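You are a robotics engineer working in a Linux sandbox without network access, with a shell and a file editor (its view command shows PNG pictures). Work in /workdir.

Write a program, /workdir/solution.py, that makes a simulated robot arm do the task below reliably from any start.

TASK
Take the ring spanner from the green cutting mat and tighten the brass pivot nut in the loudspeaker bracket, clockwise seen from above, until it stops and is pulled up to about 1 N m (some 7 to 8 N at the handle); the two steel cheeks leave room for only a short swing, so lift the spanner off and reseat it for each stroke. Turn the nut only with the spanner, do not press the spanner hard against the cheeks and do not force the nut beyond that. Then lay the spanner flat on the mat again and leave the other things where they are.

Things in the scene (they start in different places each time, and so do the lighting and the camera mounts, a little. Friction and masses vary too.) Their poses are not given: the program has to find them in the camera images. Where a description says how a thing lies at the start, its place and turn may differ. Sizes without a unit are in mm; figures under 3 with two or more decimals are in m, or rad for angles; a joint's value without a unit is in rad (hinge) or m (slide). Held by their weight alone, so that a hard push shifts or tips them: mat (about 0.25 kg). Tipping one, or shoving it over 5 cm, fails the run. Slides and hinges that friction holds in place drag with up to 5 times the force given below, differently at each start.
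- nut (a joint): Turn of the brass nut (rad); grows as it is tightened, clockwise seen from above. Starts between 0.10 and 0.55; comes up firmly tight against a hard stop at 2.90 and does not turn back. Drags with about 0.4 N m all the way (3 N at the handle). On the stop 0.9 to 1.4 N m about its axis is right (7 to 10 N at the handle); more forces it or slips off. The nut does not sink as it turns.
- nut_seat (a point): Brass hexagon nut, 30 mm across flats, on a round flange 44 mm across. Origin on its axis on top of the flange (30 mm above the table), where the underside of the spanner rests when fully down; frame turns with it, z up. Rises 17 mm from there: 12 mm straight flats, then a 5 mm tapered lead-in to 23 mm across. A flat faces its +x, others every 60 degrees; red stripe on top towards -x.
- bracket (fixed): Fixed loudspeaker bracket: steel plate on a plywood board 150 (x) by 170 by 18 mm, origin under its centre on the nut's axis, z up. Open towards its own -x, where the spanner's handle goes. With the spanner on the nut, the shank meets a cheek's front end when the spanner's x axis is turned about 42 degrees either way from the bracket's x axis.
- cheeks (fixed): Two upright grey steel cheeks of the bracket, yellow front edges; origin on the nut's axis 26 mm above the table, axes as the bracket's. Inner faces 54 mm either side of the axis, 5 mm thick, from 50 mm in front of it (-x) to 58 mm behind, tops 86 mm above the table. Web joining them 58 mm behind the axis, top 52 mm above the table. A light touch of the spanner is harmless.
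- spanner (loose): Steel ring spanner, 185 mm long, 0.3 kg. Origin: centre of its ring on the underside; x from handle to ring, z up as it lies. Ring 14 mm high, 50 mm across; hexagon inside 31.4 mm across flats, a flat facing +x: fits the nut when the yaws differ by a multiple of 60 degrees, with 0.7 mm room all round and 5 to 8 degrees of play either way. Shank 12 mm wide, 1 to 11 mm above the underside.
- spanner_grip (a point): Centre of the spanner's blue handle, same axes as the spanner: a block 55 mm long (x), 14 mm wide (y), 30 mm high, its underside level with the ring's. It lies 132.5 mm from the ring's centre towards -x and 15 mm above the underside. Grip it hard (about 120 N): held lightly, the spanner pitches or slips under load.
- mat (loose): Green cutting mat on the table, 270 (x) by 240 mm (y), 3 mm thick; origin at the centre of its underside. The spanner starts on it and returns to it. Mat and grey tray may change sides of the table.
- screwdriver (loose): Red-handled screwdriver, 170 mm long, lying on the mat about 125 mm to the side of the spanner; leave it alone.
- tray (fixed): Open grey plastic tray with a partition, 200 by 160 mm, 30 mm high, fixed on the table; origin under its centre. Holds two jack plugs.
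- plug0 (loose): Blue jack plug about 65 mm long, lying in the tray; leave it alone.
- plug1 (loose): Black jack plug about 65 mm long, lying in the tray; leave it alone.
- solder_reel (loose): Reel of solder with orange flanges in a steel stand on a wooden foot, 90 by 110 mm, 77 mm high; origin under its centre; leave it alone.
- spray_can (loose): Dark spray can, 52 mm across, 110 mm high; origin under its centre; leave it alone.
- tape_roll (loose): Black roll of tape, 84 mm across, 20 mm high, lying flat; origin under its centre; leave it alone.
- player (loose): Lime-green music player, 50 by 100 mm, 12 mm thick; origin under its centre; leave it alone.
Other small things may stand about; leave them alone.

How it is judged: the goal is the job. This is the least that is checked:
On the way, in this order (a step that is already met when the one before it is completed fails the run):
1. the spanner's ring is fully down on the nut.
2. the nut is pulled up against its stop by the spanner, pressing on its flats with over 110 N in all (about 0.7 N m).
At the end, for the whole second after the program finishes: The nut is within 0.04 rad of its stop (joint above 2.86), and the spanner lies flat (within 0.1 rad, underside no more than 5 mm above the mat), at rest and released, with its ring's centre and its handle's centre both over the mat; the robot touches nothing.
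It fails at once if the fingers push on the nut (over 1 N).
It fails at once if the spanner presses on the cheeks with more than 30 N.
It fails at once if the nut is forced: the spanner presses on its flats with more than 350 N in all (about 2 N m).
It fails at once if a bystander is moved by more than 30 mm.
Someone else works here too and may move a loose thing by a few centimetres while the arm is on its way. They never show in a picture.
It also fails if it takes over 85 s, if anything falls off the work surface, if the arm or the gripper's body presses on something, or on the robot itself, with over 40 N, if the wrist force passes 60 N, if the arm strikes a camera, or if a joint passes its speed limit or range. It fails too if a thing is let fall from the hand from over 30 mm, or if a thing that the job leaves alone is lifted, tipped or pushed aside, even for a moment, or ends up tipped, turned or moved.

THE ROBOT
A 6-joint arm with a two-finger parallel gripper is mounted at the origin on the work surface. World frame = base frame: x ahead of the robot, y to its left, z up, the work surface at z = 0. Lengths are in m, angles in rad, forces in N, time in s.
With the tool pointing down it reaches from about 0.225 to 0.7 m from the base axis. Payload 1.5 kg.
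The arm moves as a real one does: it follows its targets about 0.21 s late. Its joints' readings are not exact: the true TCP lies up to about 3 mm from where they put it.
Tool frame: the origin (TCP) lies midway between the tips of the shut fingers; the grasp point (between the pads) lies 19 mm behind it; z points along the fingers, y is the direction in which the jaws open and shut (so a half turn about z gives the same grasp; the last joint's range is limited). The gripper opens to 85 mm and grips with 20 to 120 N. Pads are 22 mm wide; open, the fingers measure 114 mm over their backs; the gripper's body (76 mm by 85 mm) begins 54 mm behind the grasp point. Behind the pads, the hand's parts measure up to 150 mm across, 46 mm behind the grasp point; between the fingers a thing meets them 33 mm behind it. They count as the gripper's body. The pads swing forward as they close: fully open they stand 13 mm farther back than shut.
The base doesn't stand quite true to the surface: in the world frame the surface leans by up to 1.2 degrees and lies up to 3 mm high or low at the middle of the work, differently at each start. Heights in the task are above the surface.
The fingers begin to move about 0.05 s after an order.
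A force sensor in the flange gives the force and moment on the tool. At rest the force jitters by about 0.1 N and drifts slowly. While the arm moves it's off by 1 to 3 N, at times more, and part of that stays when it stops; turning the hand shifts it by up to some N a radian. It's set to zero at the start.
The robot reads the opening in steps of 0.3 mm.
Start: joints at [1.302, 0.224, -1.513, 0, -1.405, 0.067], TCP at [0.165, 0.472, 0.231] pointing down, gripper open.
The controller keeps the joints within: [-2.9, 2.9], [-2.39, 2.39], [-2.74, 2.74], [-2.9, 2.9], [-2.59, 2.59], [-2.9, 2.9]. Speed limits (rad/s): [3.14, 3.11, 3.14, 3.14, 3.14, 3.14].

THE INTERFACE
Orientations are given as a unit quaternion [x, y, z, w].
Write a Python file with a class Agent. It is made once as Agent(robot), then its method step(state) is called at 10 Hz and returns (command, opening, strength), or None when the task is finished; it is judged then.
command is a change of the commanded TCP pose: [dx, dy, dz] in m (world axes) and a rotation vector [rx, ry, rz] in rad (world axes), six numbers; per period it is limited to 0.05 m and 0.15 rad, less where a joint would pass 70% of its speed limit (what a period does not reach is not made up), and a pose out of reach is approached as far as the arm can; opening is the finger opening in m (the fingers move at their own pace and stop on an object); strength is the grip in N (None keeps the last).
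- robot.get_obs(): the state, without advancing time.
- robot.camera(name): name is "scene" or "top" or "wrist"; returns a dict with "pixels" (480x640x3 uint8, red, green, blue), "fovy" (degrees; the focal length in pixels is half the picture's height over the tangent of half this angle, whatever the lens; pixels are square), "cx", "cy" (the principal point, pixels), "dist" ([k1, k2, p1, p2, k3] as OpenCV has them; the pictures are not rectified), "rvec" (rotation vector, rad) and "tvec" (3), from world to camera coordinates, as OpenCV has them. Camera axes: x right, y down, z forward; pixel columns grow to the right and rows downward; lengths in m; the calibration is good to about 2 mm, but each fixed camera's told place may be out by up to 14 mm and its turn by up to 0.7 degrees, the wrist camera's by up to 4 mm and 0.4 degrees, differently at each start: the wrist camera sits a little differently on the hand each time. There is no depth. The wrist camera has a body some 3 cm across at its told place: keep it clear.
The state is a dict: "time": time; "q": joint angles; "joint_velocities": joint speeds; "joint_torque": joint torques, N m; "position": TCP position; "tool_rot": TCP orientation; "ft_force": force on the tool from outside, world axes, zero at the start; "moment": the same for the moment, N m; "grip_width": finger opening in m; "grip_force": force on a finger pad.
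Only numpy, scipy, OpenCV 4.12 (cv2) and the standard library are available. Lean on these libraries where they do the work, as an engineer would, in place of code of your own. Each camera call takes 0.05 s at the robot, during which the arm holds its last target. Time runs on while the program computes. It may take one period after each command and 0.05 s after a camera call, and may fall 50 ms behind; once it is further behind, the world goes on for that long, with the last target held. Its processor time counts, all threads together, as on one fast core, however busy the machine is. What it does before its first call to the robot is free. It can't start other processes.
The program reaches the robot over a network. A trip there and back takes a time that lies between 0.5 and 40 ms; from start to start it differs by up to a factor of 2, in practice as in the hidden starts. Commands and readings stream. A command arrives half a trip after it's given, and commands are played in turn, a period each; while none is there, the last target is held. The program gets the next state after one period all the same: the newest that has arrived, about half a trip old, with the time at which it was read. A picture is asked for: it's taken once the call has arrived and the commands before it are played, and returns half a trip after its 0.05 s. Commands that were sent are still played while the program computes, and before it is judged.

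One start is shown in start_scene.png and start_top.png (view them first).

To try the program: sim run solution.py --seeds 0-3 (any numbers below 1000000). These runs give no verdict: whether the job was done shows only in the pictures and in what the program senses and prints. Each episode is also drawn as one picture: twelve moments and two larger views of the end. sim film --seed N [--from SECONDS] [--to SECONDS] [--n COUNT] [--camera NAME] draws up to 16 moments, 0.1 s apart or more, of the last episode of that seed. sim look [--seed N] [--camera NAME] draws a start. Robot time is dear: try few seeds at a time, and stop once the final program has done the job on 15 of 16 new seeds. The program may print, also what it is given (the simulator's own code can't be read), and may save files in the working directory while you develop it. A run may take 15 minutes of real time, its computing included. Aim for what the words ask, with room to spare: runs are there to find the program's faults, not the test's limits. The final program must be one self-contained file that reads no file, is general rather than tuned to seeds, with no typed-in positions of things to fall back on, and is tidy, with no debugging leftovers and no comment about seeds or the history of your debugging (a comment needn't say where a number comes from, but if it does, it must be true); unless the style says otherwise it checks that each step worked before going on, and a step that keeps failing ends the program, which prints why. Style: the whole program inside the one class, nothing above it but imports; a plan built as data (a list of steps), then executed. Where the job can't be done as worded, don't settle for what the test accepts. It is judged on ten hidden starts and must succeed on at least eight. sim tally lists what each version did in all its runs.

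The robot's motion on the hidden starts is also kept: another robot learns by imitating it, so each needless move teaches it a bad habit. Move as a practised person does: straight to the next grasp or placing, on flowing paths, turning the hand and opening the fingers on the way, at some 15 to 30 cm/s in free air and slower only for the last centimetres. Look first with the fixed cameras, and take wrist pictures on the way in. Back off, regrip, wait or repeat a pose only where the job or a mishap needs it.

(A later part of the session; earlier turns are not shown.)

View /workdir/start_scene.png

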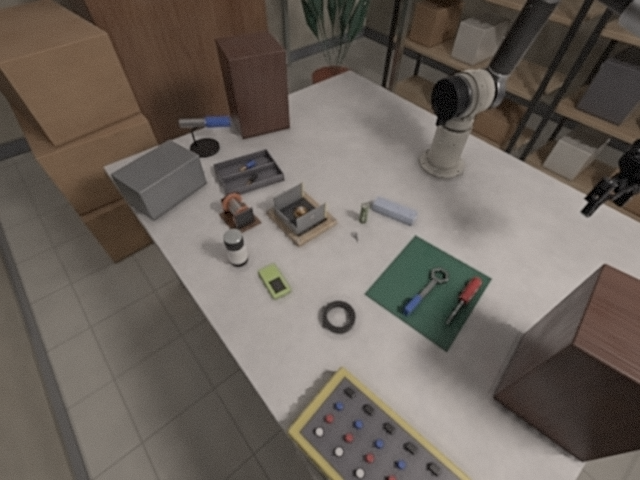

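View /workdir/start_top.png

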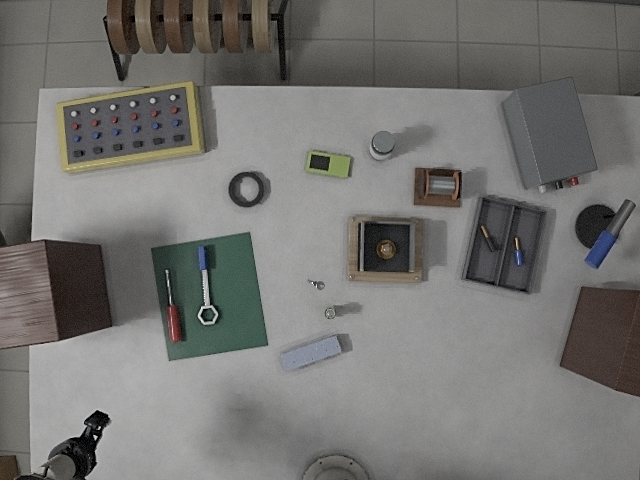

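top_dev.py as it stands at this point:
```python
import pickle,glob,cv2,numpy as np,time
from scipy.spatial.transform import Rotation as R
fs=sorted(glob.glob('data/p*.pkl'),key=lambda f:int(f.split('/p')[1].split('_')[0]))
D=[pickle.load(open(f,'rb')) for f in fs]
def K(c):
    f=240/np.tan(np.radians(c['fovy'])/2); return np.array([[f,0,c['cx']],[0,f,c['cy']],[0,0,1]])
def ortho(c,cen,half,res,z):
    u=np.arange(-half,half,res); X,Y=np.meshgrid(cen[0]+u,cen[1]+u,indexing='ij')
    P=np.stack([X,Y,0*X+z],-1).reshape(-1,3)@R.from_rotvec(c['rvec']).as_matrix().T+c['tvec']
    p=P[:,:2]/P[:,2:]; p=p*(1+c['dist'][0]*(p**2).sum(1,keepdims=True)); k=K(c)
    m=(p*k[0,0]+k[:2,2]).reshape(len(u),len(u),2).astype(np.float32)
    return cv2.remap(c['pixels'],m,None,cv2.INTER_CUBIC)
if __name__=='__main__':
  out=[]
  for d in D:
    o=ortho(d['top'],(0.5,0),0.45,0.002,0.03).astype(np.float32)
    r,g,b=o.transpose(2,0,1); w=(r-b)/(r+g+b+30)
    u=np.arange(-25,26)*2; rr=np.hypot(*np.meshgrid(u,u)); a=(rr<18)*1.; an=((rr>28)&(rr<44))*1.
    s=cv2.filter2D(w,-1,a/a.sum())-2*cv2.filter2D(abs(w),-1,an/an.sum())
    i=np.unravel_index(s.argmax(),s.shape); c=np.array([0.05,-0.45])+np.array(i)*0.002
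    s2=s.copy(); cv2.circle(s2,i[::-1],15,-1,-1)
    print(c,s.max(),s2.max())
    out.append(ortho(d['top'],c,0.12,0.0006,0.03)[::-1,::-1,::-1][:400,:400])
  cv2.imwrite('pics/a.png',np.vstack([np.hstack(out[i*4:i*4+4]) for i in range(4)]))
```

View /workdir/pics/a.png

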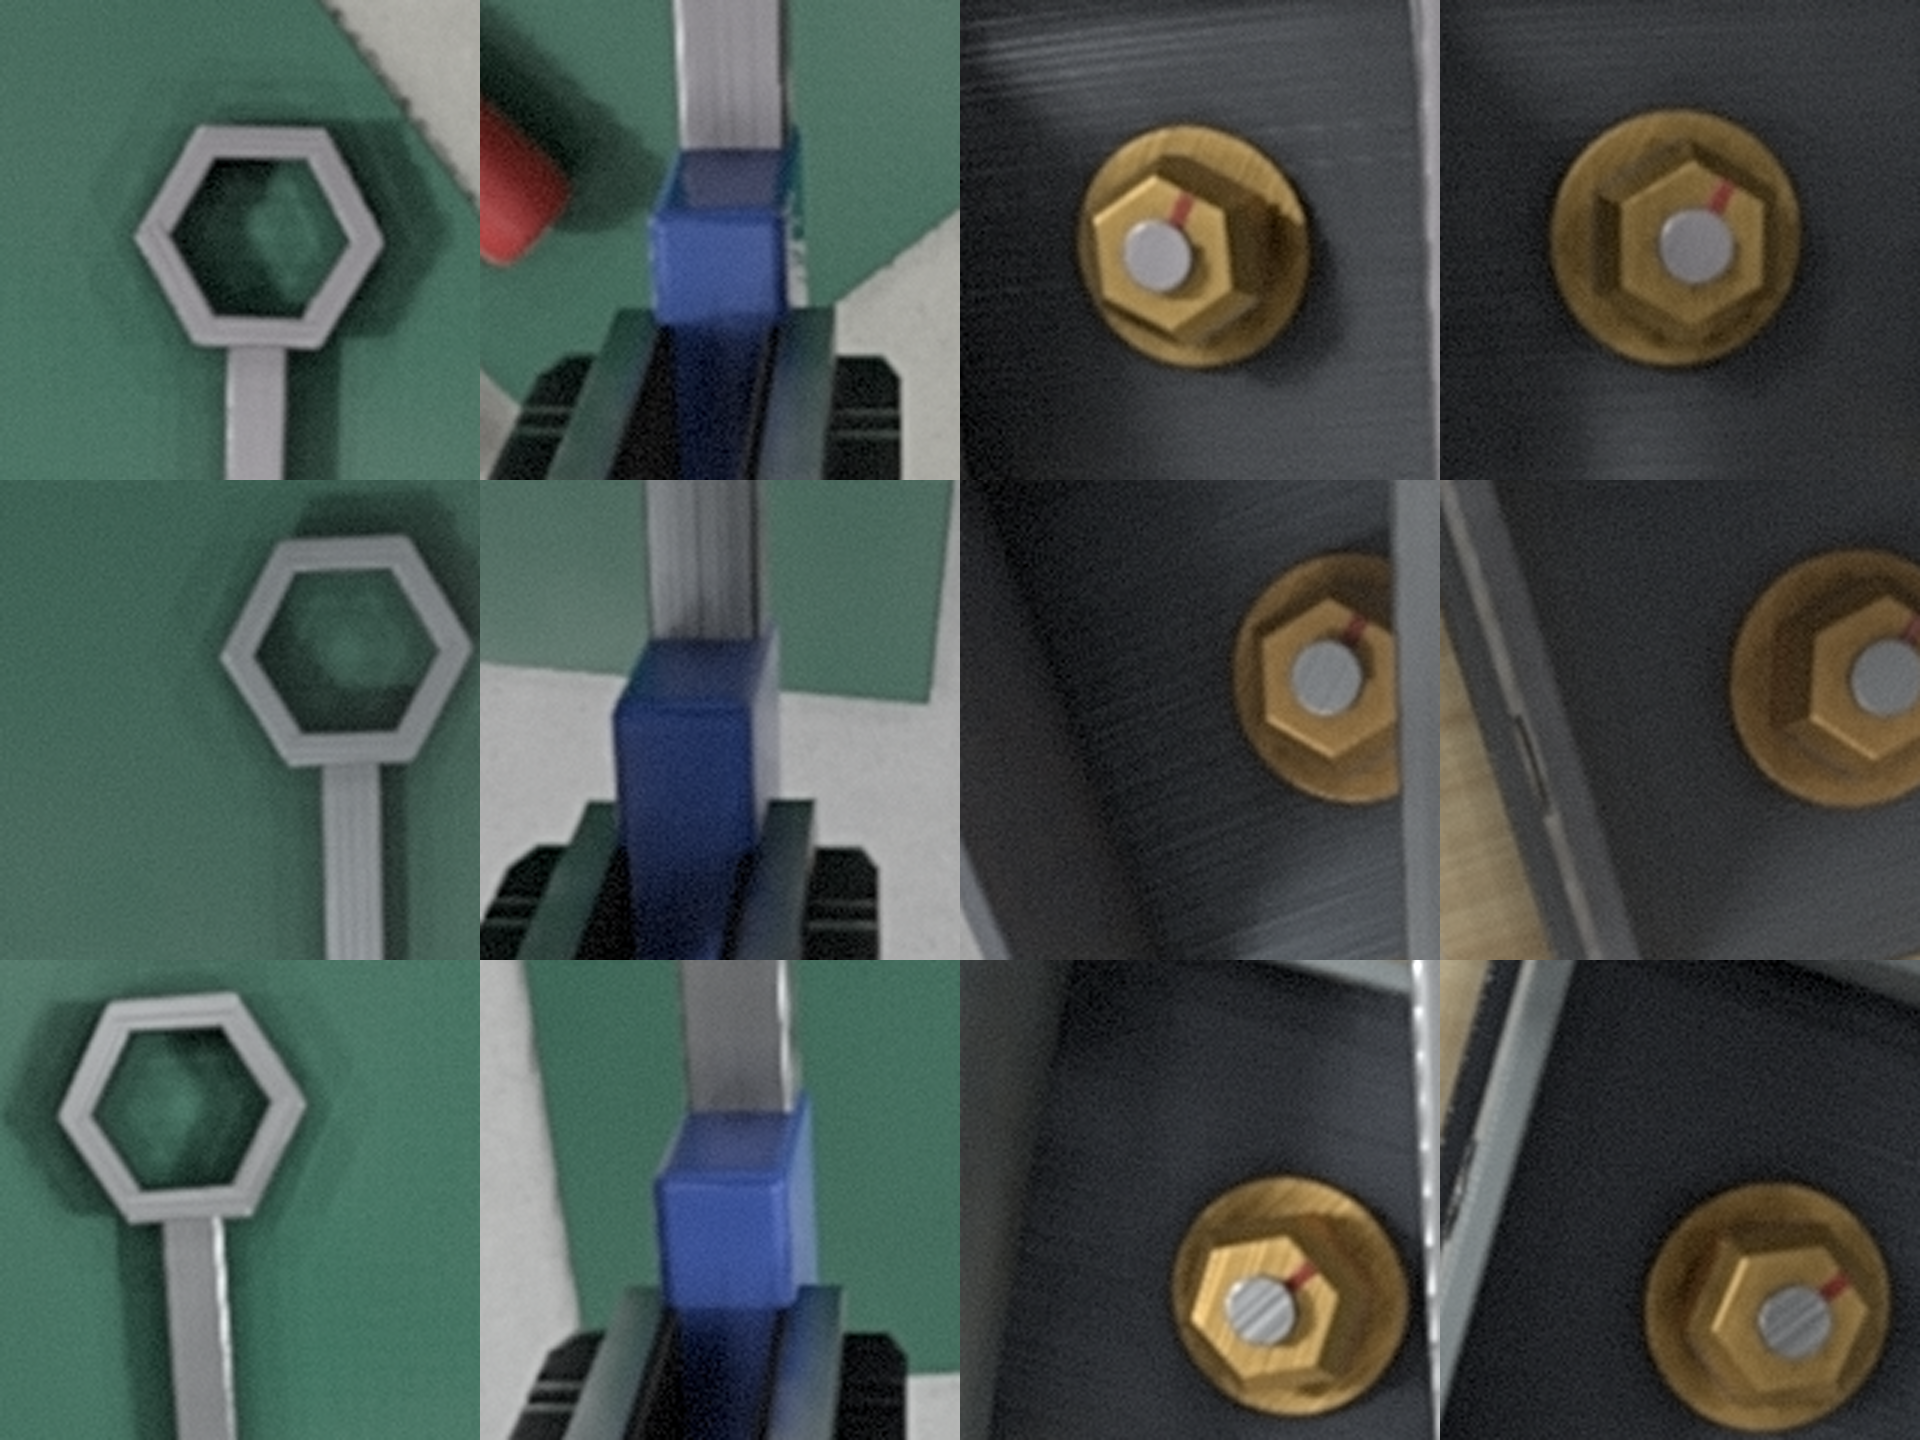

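```bash
cd /workdir; cat > f.py <<'E'
from top_dev import *
out=[]
for d in D[:12]:
    c=d['wrist']; Rt=R.from_quat(d['st']['tool_rot'])
    P=np.array([[.011,s*y,z] for s in(-1,1) for y in (.0427,.0502) for z in (-.013,-.05)]+[[-.011,s*.0427,-.013] for s in (-1,1)])
    px=cv2.projectPoints(Rt.apply(P)+d['st']['position'],c['rvec'],c['tvec'],K(c),c['dist'])[0][:,0]
    im=cv2.resize((255*(c['pixels'][:,:,::-1]/255)**.6).astype(np.uint8),None,fx=3,fy=3,interpolation=cv2.INTER_CUBIC)
    for p in px: cv2.circle(im,tuple((p*3+1).astype(int)),3,(0,0,255),-1)
    out.append(np.hstack([im[930:1350,120:420],im[930:1350,1130:1430]]))
cv2.imwrite('pics/a.png',np.vstack([np.hstack(out[i*3:i*3+3]) for i in range(4)]))
E
python3 f.py
```

View /workdir/pics/a.png

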